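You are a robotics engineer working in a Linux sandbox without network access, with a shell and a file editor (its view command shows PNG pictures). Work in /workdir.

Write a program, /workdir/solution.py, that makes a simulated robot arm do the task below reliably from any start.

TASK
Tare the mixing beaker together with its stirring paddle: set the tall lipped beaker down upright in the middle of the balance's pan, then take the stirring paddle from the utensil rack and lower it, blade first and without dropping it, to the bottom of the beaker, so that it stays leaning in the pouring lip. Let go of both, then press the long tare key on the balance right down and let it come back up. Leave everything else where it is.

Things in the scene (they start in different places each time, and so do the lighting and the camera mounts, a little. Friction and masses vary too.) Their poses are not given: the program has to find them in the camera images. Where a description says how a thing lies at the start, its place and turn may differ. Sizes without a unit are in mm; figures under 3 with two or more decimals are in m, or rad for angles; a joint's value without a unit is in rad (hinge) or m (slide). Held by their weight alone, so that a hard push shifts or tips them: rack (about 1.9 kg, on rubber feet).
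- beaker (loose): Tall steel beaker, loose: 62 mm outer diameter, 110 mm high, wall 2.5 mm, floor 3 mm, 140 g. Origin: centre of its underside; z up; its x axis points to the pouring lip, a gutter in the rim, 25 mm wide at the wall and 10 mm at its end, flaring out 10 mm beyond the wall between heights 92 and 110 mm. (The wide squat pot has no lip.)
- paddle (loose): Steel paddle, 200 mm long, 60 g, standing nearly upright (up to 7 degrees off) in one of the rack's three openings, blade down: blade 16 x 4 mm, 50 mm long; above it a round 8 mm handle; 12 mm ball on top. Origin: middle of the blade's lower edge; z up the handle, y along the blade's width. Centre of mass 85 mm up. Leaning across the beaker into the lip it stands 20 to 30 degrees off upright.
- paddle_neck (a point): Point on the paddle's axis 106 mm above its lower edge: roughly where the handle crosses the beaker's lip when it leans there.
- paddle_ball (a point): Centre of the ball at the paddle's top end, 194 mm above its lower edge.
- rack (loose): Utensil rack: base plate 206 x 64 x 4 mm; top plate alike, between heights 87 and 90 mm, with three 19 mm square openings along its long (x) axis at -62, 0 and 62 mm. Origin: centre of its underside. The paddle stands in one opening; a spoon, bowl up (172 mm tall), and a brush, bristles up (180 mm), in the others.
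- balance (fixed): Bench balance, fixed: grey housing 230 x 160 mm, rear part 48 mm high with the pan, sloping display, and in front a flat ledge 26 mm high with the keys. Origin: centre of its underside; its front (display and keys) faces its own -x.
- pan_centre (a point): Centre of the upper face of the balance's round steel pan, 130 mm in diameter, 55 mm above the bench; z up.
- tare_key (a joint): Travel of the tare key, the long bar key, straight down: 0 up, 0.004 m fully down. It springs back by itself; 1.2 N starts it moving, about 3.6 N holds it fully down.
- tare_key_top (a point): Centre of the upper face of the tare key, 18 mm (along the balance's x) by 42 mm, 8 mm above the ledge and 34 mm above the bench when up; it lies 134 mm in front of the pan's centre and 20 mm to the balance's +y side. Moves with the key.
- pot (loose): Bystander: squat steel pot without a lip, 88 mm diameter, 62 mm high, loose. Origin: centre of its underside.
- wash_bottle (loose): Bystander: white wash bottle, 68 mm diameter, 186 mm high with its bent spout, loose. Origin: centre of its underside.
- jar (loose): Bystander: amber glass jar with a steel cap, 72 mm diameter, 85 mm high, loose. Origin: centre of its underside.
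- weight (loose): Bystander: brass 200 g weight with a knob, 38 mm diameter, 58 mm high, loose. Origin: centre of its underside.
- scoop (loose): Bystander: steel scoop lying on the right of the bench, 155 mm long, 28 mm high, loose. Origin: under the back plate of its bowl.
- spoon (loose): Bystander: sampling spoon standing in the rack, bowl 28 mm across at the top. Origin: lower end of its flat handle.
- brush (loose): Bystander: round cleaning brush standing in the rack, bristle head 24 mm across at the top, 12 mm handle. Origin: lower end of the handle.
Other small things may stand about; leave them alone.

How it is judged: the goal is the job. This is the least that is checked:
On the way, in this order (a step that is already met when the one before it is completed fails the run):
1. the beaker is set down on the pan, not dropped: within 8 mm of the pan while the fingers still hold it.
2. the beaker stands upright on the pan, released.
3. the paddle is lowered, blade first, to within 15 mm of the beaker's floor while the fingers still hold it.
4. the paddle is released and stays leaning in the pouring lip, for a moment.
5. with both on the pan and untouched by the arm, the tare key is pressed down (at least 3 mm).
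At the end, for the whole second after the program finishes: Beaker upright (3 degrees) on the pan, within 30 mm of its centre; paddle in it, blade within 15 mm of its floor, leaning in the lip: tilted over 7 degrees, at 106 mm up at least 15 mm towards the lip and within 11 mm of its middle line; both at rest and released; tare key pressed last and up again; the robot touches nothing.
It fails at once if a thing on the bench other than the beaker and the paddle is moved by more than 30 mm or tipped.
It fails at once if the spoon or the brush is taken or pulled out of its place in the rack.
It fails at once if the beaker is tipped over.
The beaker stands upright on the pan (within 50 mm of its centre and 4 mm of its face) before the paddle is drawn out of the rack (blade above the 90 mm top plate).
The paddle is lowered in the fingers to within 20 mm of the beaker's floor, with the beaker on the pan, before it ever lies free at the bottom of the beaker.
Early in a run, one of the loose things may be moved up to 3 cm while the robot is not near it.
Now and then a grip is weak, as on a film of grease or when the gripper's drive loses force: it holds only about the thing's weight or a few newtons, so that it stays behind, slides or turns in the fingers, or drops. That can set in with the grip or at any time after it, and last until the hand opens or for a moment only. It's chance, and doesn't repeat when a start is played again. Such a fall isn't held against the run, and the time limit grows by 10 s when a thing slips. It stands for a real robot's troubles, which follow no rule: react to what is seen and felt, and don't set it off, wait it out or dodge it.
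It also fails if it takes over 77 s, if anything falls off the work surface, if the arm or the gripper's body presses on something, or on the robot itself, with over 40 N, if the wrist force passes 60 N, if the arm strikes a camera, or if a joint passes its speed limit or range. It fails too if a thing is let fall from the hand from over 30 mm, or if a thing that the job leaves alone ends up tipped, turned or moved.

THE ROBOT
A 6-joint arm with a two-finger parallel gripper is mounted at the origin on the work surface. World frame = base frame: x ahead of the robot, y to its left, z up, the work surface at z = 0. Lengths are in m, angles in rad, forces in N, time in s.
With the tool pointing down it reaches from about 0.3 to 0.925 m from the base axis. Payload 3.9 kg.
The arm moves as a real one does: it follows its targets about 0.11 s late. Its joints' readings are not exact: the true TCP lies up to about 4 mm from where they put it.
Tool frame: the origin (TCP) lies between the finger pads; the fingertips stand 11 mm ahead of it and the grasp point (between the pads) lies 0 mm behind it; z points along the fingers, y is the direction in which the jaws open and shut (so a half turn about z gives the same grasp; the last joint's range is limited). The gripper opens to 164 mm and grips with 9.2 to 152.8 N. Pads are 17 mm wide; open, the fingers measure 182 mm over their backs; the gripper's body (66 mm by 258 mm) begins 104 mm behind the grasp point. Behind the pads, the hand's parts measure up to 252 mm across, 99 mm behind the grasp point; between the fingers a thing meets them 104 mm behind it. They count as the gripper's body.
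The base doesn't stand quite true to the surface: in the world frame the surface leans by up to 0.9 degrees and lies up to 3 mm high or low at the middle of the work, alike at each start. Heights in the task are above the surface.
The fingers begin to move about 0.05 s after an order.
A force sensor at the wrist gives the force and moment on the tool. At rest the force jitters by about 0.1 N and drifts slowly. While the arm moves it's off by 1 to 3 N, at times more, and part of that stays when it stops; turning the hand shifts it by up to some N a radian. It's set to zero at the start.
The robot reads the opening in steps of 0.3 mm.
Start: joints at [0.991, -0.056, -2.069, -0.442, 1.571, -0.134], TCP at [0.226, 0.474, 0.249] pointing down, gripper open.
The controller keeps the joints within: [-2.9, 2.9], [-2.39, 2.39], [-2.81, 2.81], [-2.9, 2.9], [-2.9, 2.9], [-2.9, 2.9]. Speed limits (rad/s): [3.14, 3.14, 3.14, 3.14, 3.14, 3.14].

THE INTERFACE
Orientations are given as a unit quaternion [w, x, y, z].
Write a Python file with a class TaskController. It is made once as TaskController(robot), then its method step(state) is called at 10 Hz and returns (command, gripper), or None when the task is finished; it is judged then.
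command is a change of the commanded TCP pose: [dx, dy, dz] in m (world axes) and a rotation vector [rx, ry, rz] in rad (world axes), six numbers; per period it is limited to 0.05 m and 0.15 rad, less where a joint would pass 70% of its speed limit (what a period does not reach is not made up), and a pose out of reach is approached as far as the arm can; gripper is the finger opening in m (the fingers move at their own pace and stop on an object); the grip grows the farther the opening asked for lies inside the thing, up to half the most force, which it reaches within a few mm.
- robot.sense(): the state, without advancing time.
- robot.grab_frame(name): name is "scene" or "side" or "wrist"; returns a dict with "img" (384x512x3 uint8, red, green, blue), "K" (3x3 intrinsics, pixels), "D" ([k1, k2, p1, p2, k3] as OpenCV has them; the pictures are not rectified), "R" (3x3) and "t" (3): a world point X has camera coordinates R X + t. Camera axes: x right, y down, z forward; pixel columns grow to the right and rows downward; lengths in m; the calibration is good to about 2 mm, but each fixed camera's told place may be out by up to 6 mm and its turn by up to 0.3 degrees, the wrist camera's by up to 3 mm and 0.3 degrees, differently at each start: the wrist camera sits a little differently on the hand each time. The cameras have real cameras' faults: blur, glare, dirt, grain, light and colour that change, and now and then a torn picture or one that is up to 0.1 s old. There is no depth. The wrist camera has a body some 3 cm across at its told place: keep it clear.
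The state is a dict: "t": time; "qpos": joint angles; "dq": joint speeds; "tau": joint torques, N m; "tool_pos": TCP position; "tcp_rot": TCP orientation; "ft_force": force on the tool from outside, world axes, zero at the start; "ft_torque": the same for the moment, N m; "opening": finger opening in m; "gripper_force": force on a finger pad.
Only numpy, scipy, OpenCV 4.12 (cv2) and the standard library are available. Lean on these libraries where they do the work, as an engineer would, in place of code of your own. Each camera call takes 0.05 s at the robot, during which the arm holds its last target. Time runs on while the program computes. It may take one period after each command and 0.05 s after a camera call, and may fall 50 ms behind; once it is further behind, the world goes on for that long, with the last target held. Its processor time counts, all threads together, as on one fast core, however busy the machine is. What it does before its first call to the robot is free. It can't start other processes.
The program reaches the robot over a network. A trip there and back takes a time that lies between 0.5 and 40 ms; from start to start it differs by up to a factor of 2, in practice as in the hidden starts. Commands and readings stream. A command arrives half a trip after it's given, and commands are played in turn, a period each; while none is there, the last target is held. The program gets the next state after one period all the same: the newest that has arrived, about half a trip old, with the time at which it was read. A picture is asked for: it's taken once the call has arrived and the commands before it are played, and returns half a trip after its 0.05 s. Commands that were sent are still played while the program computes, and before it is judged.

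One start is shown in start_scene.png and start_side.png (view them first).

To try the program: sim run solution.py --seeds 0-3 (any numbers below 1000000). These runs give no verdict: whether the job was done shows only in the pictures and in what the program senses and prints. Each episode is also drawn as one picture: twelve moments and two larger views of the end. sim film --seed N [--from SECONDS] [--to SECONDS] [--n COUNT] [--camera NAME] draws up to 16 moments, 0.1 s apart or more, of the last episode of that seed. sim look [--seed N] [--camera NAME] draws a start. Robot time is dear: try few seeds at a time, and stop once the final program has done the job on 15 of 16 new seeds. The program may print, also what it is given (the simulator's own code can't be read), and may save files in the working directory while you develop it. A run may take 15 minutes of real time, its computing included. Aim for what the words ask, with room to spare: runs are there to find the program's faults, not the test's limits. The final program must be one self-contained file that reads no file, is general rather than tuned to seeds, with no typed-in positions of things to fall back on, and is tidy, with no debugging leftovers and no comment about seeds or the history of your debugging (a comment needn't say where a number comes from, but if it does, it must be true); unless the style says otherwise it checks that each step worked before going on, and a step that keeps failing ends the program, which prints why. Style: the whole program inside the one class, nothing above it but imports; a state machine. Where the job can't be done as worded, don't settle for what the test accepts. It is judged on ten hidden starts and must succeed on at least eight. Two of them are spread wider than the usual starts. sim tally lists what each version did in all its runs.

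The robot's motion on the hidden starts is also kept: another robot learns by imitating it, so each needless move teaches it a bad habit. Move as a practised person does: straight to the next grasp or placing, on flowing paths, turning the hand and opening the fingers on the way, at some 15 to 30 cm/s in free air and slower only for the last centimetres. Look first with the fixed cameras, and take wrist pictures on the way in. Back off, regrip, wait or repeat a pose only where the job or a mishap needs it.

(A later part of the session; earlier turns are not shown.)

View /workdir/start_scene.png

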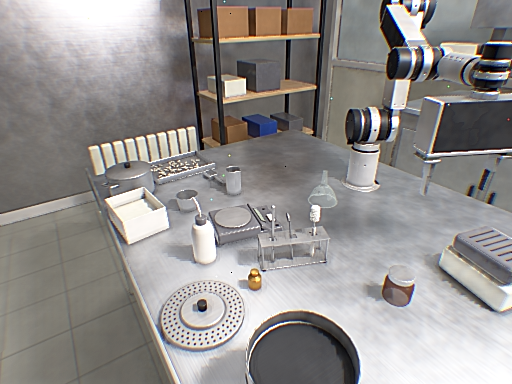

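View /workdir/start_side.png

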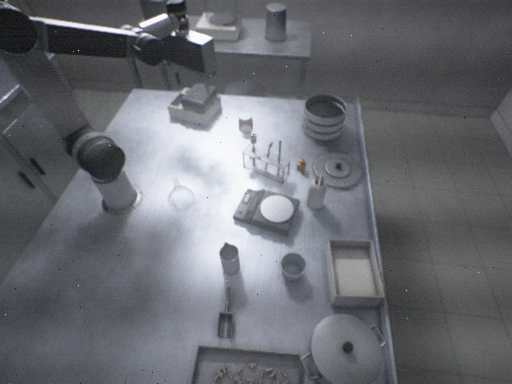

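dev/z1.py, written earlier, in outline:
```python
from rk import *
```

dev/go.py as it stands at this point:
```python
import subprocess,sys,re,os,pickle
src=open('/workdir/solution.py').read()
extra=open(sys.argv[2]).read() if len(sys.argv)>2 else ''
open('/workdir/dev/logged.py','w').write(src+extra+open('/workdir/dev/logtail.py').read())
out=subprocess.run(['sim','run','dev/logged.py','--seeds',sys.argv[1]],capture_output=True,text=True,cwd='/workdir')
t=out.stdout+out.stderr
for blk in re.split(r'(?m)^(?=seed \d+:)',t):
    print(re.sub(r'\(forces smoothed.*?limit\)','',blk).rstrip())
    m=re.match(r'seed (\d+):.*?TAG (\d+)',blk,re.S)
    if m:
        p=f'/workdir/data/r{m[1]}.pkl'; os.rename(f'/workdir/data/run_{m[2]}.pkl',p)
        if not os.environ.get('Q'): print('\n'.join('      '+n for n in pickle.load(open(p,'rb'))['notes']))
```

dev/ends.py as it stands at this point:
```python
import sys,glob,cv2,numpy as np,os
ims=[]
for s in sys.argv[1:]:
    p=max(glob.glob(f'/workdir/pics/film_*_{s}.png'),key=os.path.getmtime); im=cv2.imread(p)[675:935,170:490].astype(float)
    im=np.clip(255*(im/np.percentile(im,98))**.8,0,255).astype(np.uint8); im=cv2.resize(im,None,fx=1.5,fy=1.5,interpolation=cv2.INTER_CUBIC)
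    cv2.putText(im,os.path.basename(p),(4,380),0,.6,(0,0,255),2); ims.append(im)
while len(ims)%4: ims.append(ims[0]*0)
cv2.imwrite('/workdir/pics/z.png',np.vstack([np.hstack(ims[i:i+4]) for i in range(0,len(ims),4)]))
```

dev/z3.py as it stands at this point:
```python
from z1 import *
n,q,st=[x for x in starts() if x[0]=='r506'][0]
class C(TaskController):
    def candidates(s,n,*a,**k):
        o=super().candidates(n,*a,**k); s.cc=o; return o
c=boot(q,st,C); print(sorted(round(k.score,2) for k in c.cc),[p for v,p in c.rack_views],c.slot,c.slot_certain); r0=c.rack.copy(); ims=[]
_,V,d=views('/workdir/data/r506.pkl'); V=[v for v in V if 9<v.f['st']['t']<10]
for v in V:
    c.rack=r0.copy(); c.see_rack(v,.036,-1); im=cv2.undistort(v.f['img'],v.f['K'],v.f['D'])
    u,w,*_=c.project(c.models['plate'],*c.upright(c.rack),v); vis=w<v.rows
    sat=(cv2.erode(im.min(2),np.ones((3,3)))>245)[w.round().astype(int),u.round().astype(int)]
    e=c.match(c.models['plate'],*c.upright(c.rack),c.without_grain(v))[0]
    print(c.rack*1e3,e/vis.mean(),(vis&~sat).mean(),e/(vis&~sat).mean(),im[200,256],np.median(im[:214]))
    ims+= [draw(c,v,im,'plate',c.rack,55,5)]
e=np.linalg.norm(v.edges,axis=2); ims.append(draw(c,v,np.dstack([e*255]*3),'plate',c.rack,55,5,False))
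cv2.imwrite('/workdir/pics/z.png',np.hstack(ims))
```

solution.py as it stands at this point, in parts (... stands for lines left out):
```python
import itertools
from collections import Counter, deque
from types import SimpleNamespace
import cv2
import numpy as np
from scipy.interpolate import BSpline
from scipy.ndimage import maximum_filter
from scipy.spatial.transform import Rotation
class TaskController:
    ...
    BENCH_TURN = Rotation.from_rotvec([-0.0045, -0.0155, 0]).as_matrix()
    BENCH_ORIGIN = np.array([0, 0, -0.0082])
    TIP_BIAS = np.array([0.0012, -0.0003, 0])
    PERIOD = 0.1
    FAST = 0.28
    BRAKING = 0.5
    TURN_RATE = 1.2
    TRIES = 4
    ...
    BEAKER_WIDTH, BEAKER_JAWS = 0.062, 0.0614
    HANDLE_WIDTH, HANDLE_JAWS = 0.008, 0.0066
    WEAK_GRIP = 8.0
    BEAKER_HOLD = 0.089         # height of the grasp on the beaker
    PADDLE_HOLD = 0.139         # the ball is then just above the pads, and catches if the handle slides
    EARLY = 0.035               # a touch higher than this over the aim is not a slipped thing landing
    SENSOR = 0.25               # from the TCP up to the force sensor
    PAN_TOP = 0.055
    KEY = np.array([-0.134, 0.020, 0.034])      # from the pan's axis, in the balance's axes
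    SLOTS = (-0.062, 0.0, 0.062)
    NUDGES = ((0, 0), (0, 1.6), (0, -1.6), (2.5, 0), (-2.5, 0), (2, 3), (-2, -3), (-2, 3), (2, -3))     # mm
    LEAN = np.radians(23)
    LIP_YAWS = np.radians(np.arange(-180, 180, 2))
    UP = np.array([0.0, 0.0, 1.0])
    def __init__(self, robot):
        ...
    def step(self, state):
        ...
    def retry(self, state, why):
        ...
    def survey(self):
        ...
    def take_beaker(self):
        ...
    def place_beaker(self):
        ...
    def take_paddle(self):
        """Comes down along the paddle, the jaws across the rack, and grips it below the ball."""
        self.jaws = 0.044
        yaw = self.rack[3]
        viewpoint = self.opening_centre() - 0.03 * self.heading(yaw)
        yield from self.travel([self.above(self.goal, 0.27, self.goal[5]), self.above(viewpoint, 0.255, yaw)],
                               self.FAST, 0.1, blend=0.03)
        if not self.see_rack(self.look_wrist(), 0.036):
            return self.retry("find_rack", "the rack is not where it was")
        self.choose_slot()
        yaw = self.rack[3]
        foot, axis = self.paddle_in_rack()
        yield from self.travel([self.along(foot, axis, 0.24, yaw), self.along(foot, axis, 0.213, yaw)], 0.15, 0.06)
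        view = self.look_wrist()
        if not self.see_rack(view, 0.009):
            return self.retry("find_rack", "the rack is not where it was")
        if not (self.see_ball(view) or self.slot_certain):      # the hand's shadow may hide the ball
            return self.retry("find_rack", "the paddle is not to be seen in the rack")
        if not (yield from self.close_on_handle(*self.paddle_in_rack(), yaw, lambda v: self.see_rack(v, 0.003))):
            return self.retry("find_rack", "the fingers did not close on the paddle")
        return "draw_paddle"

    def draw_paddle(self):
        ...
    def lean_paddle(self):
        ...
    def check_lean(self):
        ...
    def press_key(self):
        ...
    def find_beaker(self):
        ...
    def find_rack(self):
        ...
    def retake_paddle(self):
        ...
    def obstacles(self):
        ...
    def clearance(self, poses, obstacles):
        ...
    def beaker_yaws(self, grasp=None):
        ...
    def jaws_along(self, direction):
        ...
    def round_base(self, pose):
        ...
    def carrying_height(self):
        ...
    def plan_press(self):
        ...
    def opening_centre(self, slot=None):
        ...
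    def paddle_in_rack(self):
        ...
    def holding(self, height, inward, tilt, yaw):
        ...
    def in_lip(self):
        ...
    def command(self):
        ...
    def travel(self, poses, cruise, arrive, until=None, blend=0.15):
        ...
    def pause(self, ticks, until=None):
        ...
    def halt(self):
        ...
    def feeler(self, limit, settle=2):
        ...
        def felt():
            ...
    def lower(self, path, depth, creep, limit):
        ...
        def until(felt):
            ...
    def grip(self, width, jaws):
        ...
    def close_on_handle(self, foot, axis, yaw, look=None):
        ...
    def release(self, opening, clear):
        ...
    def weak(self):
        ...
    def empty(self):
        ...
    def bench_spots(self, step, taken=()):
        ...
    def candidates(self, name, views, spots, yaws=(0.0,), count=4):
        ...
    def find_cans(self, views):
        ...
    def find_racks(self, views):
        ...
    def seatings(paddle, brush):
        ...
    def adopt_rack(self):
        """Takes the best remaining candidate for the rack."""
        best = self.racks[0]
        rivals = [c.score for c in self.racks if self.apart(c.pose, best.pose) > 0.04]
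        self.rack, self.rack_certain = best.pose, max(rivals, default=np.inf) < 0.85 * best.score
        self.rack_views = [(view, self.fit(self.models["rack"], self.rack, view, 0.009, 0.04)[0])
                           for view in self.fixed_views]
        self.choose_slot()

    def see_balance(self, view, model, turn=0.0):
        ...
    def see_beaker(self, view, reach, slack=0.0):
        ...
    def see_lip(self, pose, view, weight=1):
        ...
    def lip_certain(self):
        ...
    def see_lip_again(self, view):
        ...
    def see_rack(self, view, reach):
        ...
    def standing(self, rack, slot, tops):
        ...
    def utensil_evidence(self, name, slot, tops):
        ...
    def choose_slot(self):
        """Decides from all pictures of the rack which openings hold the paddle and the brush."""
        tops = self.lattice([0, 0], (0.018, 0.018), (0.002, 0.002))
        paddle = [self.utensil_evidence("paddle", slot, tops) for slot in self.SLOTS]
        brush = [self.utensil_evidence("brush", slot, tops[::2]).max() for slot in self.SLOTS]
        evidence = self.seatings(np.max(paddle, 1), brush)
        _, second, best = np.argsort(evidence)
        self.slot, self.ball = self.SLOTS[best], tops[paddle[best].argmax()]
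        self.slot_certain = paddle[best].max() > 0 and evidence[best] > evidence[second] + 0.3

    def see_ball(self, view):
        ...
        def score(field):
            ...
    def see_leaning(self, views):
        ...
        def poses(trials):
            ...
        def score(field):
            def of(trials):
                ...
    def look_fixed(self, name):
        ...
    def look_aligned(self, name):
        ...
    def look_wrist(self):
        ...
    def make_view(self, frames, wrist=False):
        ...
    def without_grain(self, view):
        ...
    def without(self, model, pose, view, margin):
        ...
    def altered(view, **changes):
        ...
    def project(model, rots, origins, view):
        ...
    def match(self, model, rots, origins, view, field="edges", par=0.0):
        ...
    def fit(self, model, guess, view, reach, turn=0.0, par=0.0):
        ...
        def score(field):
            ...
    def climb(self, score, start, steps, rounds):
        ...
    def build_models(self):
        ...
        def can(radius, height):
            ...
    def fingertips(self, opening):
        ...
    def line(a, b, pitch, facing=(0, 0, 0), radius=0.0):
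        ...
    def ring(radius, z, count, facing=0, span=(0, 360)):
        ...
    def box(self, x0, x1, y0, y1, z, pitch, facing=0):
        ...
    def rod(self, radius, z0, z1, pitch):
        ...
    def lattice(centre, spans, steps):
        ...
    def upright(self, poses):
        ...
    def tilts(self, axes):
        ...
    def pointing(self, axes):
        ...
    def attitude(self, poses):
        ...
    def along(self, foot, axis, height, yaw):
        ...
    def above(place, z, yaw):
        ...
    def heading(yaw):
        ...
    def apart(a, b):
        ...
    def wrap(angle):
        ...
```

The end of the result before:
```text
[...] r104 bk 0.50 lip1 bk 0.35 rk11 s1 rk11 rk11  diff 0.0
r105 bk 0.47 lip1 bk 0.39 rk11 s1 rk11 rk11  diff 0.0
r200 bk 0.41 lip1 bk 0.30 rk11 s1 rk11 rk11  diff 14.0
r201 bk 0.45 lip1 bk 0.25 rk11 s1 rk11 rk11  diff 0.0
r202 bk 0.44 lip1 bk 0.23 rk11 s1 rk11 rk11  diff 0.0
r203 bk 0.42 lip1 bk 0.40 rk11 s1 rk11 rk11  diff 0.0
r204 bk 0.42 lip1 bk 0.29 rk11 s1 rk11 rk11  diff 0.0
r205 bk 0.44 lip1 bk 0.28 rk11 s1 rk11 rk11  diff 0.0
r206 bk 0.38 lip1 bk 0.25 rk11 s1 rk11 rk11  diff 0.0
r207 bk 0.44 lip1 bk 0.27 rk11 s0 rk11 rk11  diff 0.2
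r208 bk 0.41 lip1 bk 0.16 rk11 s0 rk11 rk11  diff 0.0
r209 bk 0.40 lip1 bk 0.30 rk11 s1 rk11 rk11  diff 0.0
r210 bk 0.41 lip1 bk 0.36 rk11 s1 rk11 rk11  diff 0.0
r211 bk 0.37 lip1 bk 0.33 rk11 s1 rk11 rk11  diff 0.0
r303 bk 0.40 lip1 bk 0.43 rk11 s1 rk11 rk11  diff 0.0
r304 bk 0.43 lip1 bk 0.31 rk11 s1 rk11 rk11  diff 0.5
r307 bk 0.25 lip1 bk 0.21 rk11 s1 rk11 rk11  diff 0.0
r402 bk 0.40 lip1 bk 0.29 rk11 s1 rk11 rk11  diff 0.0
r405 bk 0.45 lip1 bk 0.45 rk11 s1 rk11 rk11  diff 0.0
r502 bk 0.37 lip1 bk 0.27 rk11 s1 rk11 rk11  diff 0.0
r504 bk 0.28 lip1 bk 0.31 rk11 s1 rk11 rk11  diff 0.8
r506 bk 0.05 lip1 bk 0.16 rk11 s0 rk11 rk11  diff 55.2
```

```bash
cd /workdir/dev && cat > z4.py <<'E'
from z1 import *
import sol_v22
ims=[]
for n,q,st in [x for x in starts() if x[0] in('r200','r506')]:
    _,V,d=views(f'/workdir/data/{n}.pkl')
    for C in (sol_v22.TaskController,TaskController):
        c=boot(q,st,C); print(n,c.rack*1e3,c.slot)
        if n=='r506' and C is TaskController:
            v=[v for v in V if v.f['state']=='take_beaker'][0]; c.see_beaker(v,.036); bk=draw(c,v,v.f['img'],'mouth',c.beaker,55,4)
        for k,v in enumerate([v for v in V if v.f['state'] in('take_paddle','find_rack')][:3]):
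            c.see_rack(v,(.036,.009,.003)[k],*([] if C is TaskController else [-1])); c.choose_slot()
            T=c.lattice([0,0],(.018,.018),(.002,.002))
            print('   ',c.rack*1e3,c.slot,c.slot_certain,*[np.array([c.utensil_evidence(m,k,T).max() for k in c.SLOTS]) for m in ("paddle","brush")])
            if k==0: ims.append(draw(c,v,cv2.undistort(v.f['img'],v.f['K'],v.f['D']),'plate',c.rack,55,4))
cv2.imwrite('/workdir/pics/z.png',np.hstack(ims+[bk]))
E
python3 z4.py
```

View /workdir/pics/z.png

```text
r200 [ 580.    271.      0.   -227.08] 0.0
    [ 585.    286.      0.   -229.58] 0.0 False [-0.35 -0.   -0.36] [-0.55 -0.47  0.39]
    [ 580.    272.      0.   -214.58] 0.0 True [-0.35  0.12 -0.69] [-0.55 -0.56  0.24]
    [ 579.5   272.      0.   -209.58] 0.0 True [-0.35  0.16 -0.73] [-0.55 -0.58  0.68]
r200 [ 580.    271.      0.   -227.08] 0.0
    [ 580.    272.      0.   -202.08] 0.0 True [-0.42  0.11 -0.31] [-0.55 -0.44  0.75]
    [ 580.    272.      0.   -214.58] 0.0 True [-0.42  0.35 -0.4 ] [-0.55 -0.74  1.05]
    [ 579.5   272.      0.   -209.58] 0.0 True [-0.42  0.39 -0.5 ] [-0.55 -0.75  1.42]
r506 [ 475.   -413.      0.   -523.32] 0.0
    [ 481.75 -403.75    0.   -508.32] 0.062 False [-0.41 -0.54 -0.54] [-0.09 -0.44 -0.8 ]
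    [ 483.75 -401.25    0.   -588.32] 0.0 False [-0.68 -0.72 -0.84] [-0.26 -0.82 -0.96]
    [ 483.25 -402.      0.   -570.82] 0.0 False [-0.72 -0.66 -0.87] [-0.42 -0.95 -0.99]
r506 [ 475.   -413.      0.   -523.32] 0.0
    [ 480.75 -405.25    0.   -545.82] 0.0 False [-0.38 -0.33 -0.44] [-0.08 -0.31 -0.6 ]
    [ 483.5  -401.25    0.   -588.32] 0.0 False [-0.53 -0.44 -0.54] [-0.14 -0.54 -0.74]
    [ 483.25 -402.      0.   -573.32] 0.0 False [-0.56 -0.45 -0.62] [-0.15 -0.42 -0.71]
```

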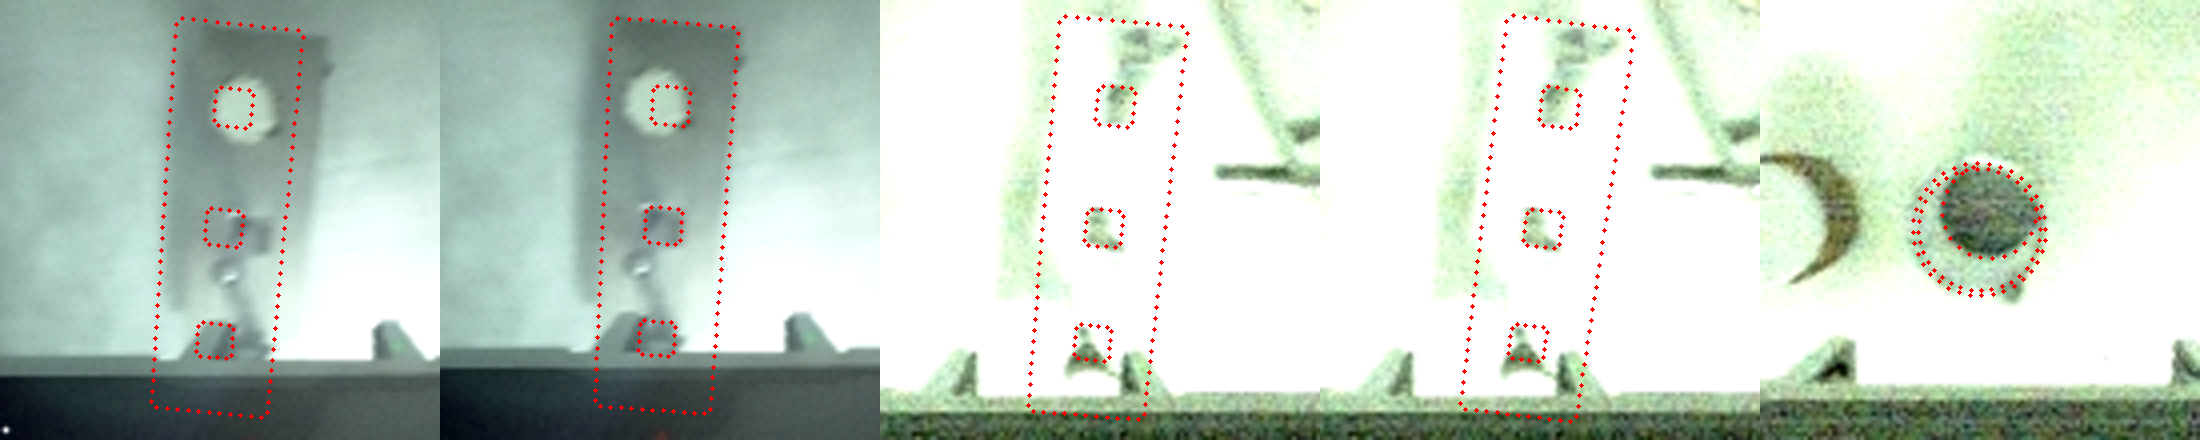

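```bash
cd /workdir && awk 'length>120' solution.py; python3 dev/go.py 506-506; python3 - <<'E'
import pickle,cv2,numpy as np
d=pickle.load(open('data/r506.pkl','rb')); ims=[]
for f in [f for f in d['fr'][5:] if f['name']=='wrist'][3:15]:
    im=cv2.resize(f['img'][40:225,165:385,::-1],None,fx=2.2,fy=2.2,interpolation=cv2.INTER_CUBIC)
    cv2.putText(im,'%.1f %s'%(f['st']['t'],f['state']),(4,20),0,.6,(0,0,255),1); ims.append(im)
while len(ims)%4: ims.append(ims[0]*0)
cv2.imwrite('pics/z.png',np.vstack([np.hstack(ims[i:i+4]) for i in range(0,len(ims),4)]))
E
```

View /workdir/pics/z.png

```text

seed 506: ran (23.27 s, 0.6 s of it while the program computed)
  peaks : {'wrist_N': 19.38, 'joint_speed': 0.26}
  printed:
    Done: beaker and paddle are on the pan and the tare key has been pressed.
    TAG 50390700
seed 506 drawn, picture: /workdir/pics/film_109_506.png
1 run
        0.0 lip -98 0.5069
        0.0 lip -100 0.3629
        0.0 survey [ 0.622   0.006   0.     -0.0697] [ 0.54    0.414   0.     -1.7453] [ 0.475  -0.413   0.     -0.5233] 0
        0.0 == take_beaker
        2.3 beaker True [ 0.521   0.4315  0.     -1.7453] 0.05946
        2.3 lip -96 0.4581
        2.9 beaker True [ 0.522   0.4328  0.     -1.6755] 0.1617
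        2.9 lip -96 -0
        4.0 == place_beaker
        6.0 balance [ 0.6203  0.0005  0.     -0.0697] 0.07133
        7.2 halt [620.5573   0.8857 144.6623] 2.241
        7.8 beaker True [ 0.6206  0.0009  0.055  -1.9387] 0.1969
        7.8 == take_paddle
        9.6 rack True [ 0.4798 -0.4057  0.     -0.5483] 0.1035 hole [ 479.75 -405.75]
        9.6 slot 0 False [-8. -4.] [-0.38 -0.35 -0.43] [-0.1  -0.38 -0.56]
       10.1 rack True [ 0.483  -0.4025  0.     -0.5508] 0.2252 hole [ 483.  -402.5]
       10.1 ball True 0 [-1.75  0.75] 0.3561
       11.0 rack True [ 0.483  -0.4017  0.     -0.5583] 0.29 hole [ 483.   -401.75]
       11.6 == draw_paddle
       12.9 == lean_paddle
       16.9 halt [607.0303 -34.7416 188.1094] 2.172
       17.7 press [ 0.488   0.0298  0.045   0.     -0.     -0.0697]
       17.7 == check_lean
       18.8 balance [ 0.624  -0.0015  0.     -0.0747] 0.3037
       18.8 leaning 1 0.4308 foot [-23.5459  -4.2532   4.    ] neck [28.0958  2.5424 96.3198] tilt 29.43
       18.8 press [ 0.4919  0.0284  0.045   0.     -0.     -0.0747]
       18.8 == press_key
       21.1 halt [492.3086  28.8141  41.2577] 12.98
       21.8 == None
       21.8 mount [-2.8  0.   0. ]
```

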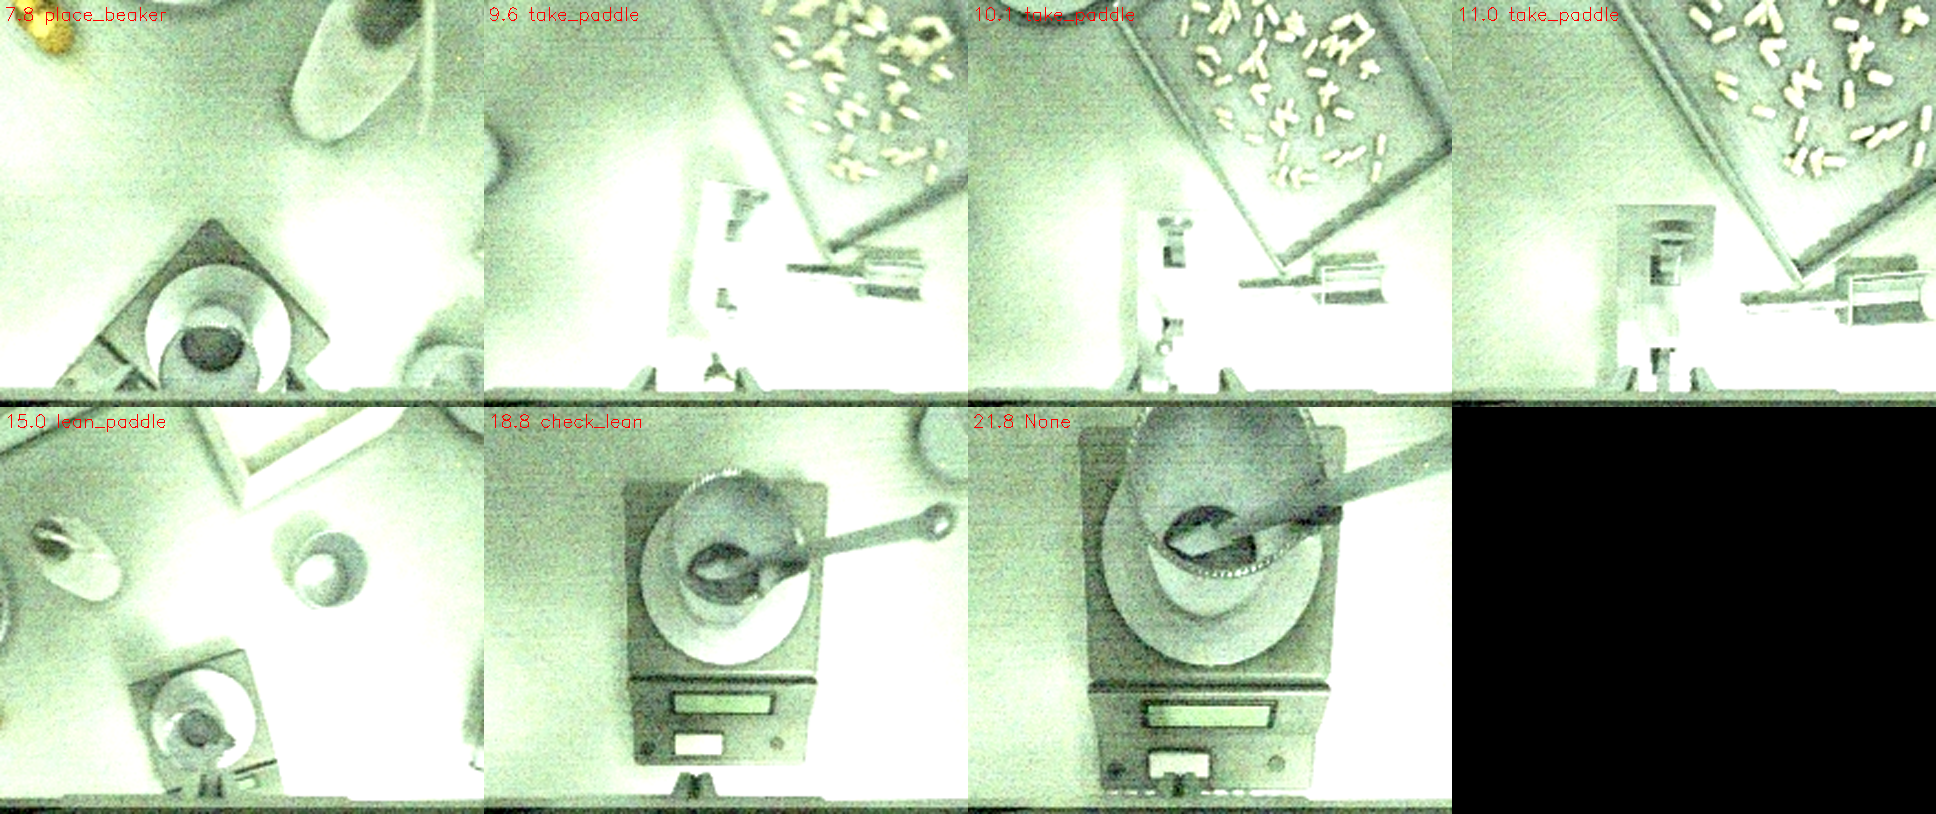

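```bash
cd /workdir && python3 - <<'E'
s=open('solution.py').read()
def rep(a,b):
    global s
    assert s.count(a)==1,a; s=s.replace(a,b)
rep('''            return self.retry("find_rack", "the paddle is not to be seen in the rack")
''','''            self.slot_doubts[self.SLOTS.index(self.slot)] += 0.25
            return self.retry("find_rack", "the paddle is not to be seen in the rack")
''')
rep('''                           for view in self.fixed_views]
        self.choose_slot()
''','''                           for view in self.fixed_views]
        self.slot_doubts = np.zeros(len(self.SLOTS))
        self.choose_slot()
''')
rep("evidence = self.seatings(np.max(paddle, 1), brush)\n","evidence = self.seatings(np.max(paddle, 1), brush) - self.slot_doubts\n")
open('solution.py','w').write(s)
E
python3 -m pyflakes solution.py 2>/dev/null; md5sum solution.py; sim run solution.py --seeds 600-607 | grep -v drawn; python3 dev/ends.py 600 601 602 603 604 605 606 607
```

View /workdir/pics/z.png

```text
7edbbd4730721cfb4fe0fb9f8becbb6a  solution.py
seed 600: ran (21.88 s, 0.38 s of it while the program computed)
  peaks (forces smoothed over 0.04 s; joint_speed as a share of its limit): {'wrist_N': 17.01, 'joint_speed': 0.33}
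  printed:
    Done: beaker and paddle are on the pan and the tare key has been pressed.
seed 601: ran (22.72 s, 0.38 s of it while the program computed)
  peaks (forces smoothed over 0.04 s; joint_speed as a share of its limit): {'wrist_N': 18.69, 'joint_speed': 0.48}
  printed:
    Done: beaker and paddle are on the pan and the tare key has been pressed.
seed 602: ran (24.87 s, 0.34 s of it while the program computed)
  peaks (forces smoothed over 0.04 s; joint_speed as a share of its limit): {'wrist_N': 19.09, 'joint_speed': 0.3}
  printed:
    Done: beaker and paddle are on the pan and the tare key has been pressed.
seed 603: ran (22.22 s, 0.38 s of it while the program computed)
  peaks (forces smoothed over 0.04 s; joint_speed as a share of its limit): {'wrist_N': 17.08, 'joint_speed': 0.32}
  printed:
    Done: beaker and paddle are on the pan and the tare key has been pressed.
seed 604: ran (22.15 s, 0.46 s of it while the program computed)
  peaks (forces smoothed over 0.04 s; joint_speed as a share of its limit): {'wrist_N': 18.69, 'joint_speed': 0.41}
  printed:
    Done: beaker and paddle are on the pan and the tare key has been pressed.
seed 605: ran (22.65 s, 0.51 s of it while the program computed)
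  peaks (forces smoothed over 0.04 s; joint_speed as a share of its limit): {'wrist_N': 21.9, 'joint_speed': 0.4}
  printed:
    Done: beaker and paddle are on the pan and the tare key has been pressed.
seed 606: ran (24.39 s, 0.43 s of it while the program computed)
  peaks (forces smoothed over 0.04 s; joint_speed as a share of its limit): {'wrist_N': 18.38, 'joint_speed': 0.36}
  printed:
    Done: beaker and paddle are on the pan and the tare key has been pressed.
seed 607: ran (23.86 s, 0.42 s of it while the program computed)
  peaks (forces smoothed over 0.04 s; joint_speed as a share of its limit): {'wrist_N': 16.88, 'joint_speed': 0.35}
  printed:
    Done: beaker and paddle are on the pan and the tare key has been pressed.
8 run
```

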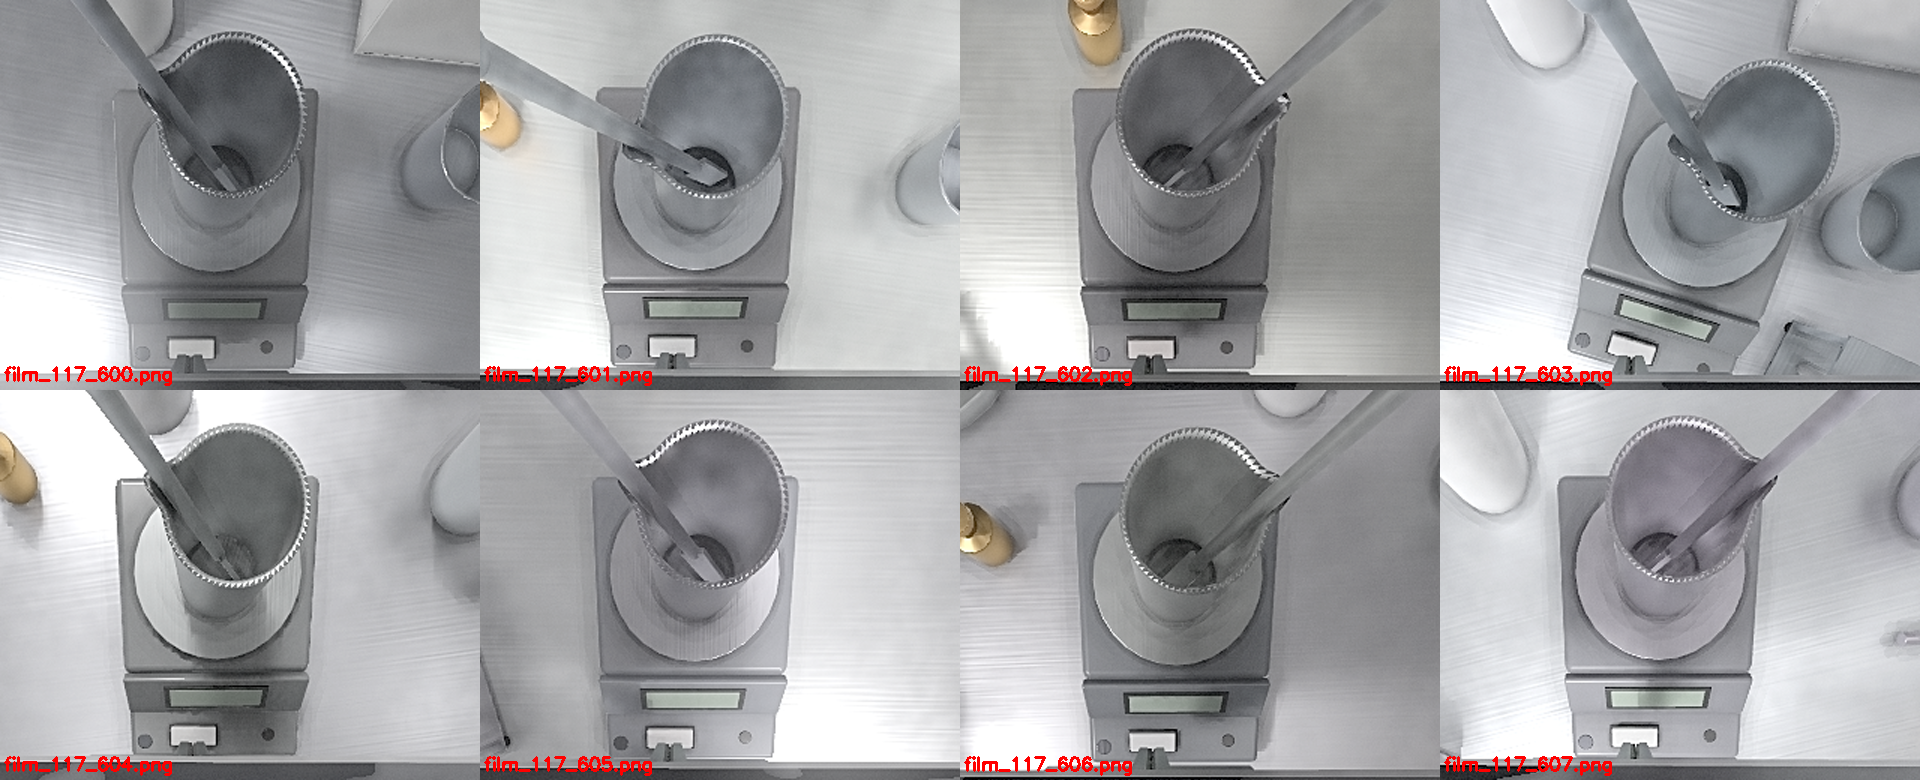

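```bash
cd /workdir && md5sum solution.py; sim run solution.py --seeds 608-615 | grep -v drawn; python3 dev/ends.py 608 609 610 611 612 613 614 615; sim tally
```

View /workdir/pics/z.png

```text
7edbbd4730721cfb4fe0fb9f8becbb6a  solution.py
seed 608: ran (23.8 s, 0.35 s of it while the program computed)
  peaks (forces smoothed over 0.04 s; joint_speed as a share of its limit): {'wrist_N': 17.01, 'joint_speed': 0.29}
  printed:
    Done: beaker and paddle are on the pan and the tare key has been pressed.
seed 609: ran (21.26 s, 0.32 s of it while the program computed)
  peaks (forces smoothed over 0.04 s; joint_speed as a share of its limit): {'wrist_N': 11.05, 'joint_speed': 0.4}
  printed:
    Done: beaker and paddle are on the pan and the tare key has been pressed.
seed 610: ran (28.49 s, 0.57 s of it while the program computed)
  peaks (forces smoothed over 0.04 s; joint_speed as a share of its limit): {'wrist_N': 16.66, 'joint_speed': 0.34}
  printed:
    The beaker slipped out of the fingers; going on with find_beaker.
    Done: beaker and paddle are on the pan and the tare key has been pressed.
seed 611: ran (23.83 s, 0.49 s of it while the program computed)
  peaks (forces smoothed over 0.04 s; joint_speed as a share of its limit): {'wrist_N': 15.28, 'joint_speed': 0.48}
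  printed:
    Done: beaker and paddle are on the pan and the tare key has been pressed.
seed 612: ran (21.94 s, 0.39 s of it while the program computed)
  peaks (forces smoothed over 0.04 s; joint_speed as a share of its limit): {'wrist_N': 17.95, 'joint_speed': 0.37}
  printed:
    Done: beaker and paddle are on the pan and the tare key has been pressed.
seed 613: ran (23.09 s, 0.46 s of it while the program computed)
  peaks (forces smoothed over 0.04 s; joint_speed as a share of its limit): {'wrist_N': 17.9, 'joint_speed': 0.35}
  printed:
    Done: beaker and paddle are on the pan and the tare key has been pressed.
seed 614: ran (22.8 s, 0.29 s of it while the program computed)
  peaks (forces smoothed over 0.04 s; joint_speed as a share of its limit): {'wrist_N': 22.65, 'joint_speed': 0.36}
  printed:
    Done: beaker and paddle are on the pan and the tare key has been pressed.
seed 615: ran (24.67 s, 0.43 s of it while the program computed)
  peaks (forces smoothed over 0.04 s; joint_speed as a share of its limit): {'wrist_N': 19.89, 'joint_speed': 0.35}
  printed:
    Done: beaker and paddle are on the pan and the tare key has been pressed.
8 run
versions 1-15: 57 runs
version 16, dev/logged.py: 12 runs, on seeds 200-211; peak wrist force 21 N, highest fall 0 mm, largest shift of a thing to be left alone 0 mm
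version 17, dev/logged.py: 2 runs, on seeds 104-105; peak wrist force 31 N, highest fall 0 mm, largest shift of a thing to be left alone 0 mm
version 18, solution.py: 8 runs, on seeds 300-307; peak wrist force 20 N, highest fall 0 mm, largest shift of a thing to be left alone 0 mm
version 19, dev/logged.py: 3 runs, on seeds 303-304,307; peak wrist force 12 N, highest fall 0 mm, largest shift of a thing to be left alone 0 mm
version 20, dev/logged.py: 3 runs, on seeds 303-304,307; peak wrist force 22 N, highest fall 0 mm, largest shift of a thing to be left alone 0 mm
version 21, dev/logged.py: 1 runs, on seeds 303; peak wrist force 20 N, highest fall 0 mm, largest shift of a thing to be left alone 0 mm
version 22, solution.py: 8 runs, on seeds 400-407; peak wrist force 21 N, highest fall 0 mm, largest shift of a thing to be left alone 0 mm
version 23, dev/logged.py: 2 runs, on seeds 402,405; peak wrist force 21 N, highest fall 0 mm, largest shift of a thing to be left alone 0 mm
version 24, dev/logged.py: 4 runs, on seeds 402,502,504,506; peak wrist force 20 N, highest fall 0 mm, largest shift of a thing to be left alone 0 mm
version 25, solution.py: 8 runs, on seeds 500-507; peak wrist force 22 N, highest fall 0 mm, largest shift of a thing to be left alone 0 mm
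version 26, dev/logged.py: 1 runs, on seeds 506; peak wrist force 19 N, highest fall 0 mm, largest shift of a thing to be left alone 0 mm
version 27, solution.py as it stands: 16 runs, on seeds 600-615; peak wrist force 23 N, highest fall 0 mm, largest shift of a thing to be left alone 0 mm
```

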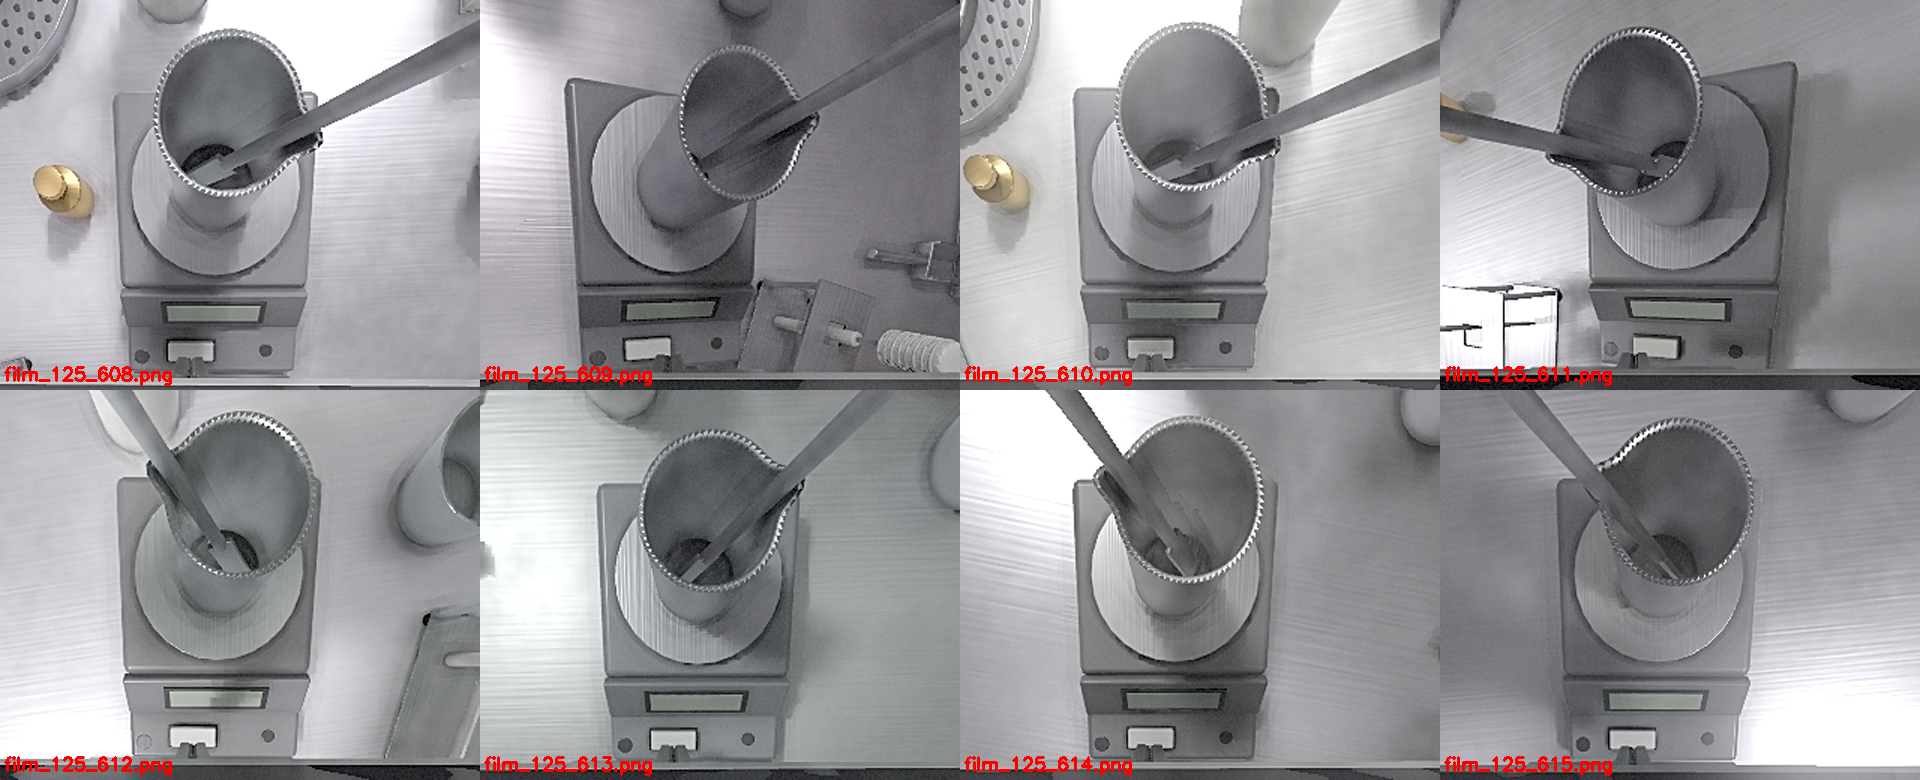

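```bash
cd /workdir && python3 - <<'E'
import ast,re
s=open('solution.py').read(); t=ast.parse(s)
print([type(n).__name__ for n in t.body], len(s.splitlines()))
names=[f.name for f in t.body[-1].body if isinstance(f,ast.FunctionDef)]
print('unused:',[n for n in names if len(re.findall(r'\b'+n+r'\b',s))<2])
print(re.findall(r'(?i)seed|debug|open\(|pickle|todo',s))
E
md5sum solution.py
```

```text
['Import', 'ImportFrom', 'ImportFrom', 'Import', 'Import', 'ImportFrom', 'ImportFrom', 'ImportFrom', 'ClassDef'] 966
unused: ['__init__']
[]
7edbbd4730721cfb4fe0fb9f8becbb6a  solution.py
```

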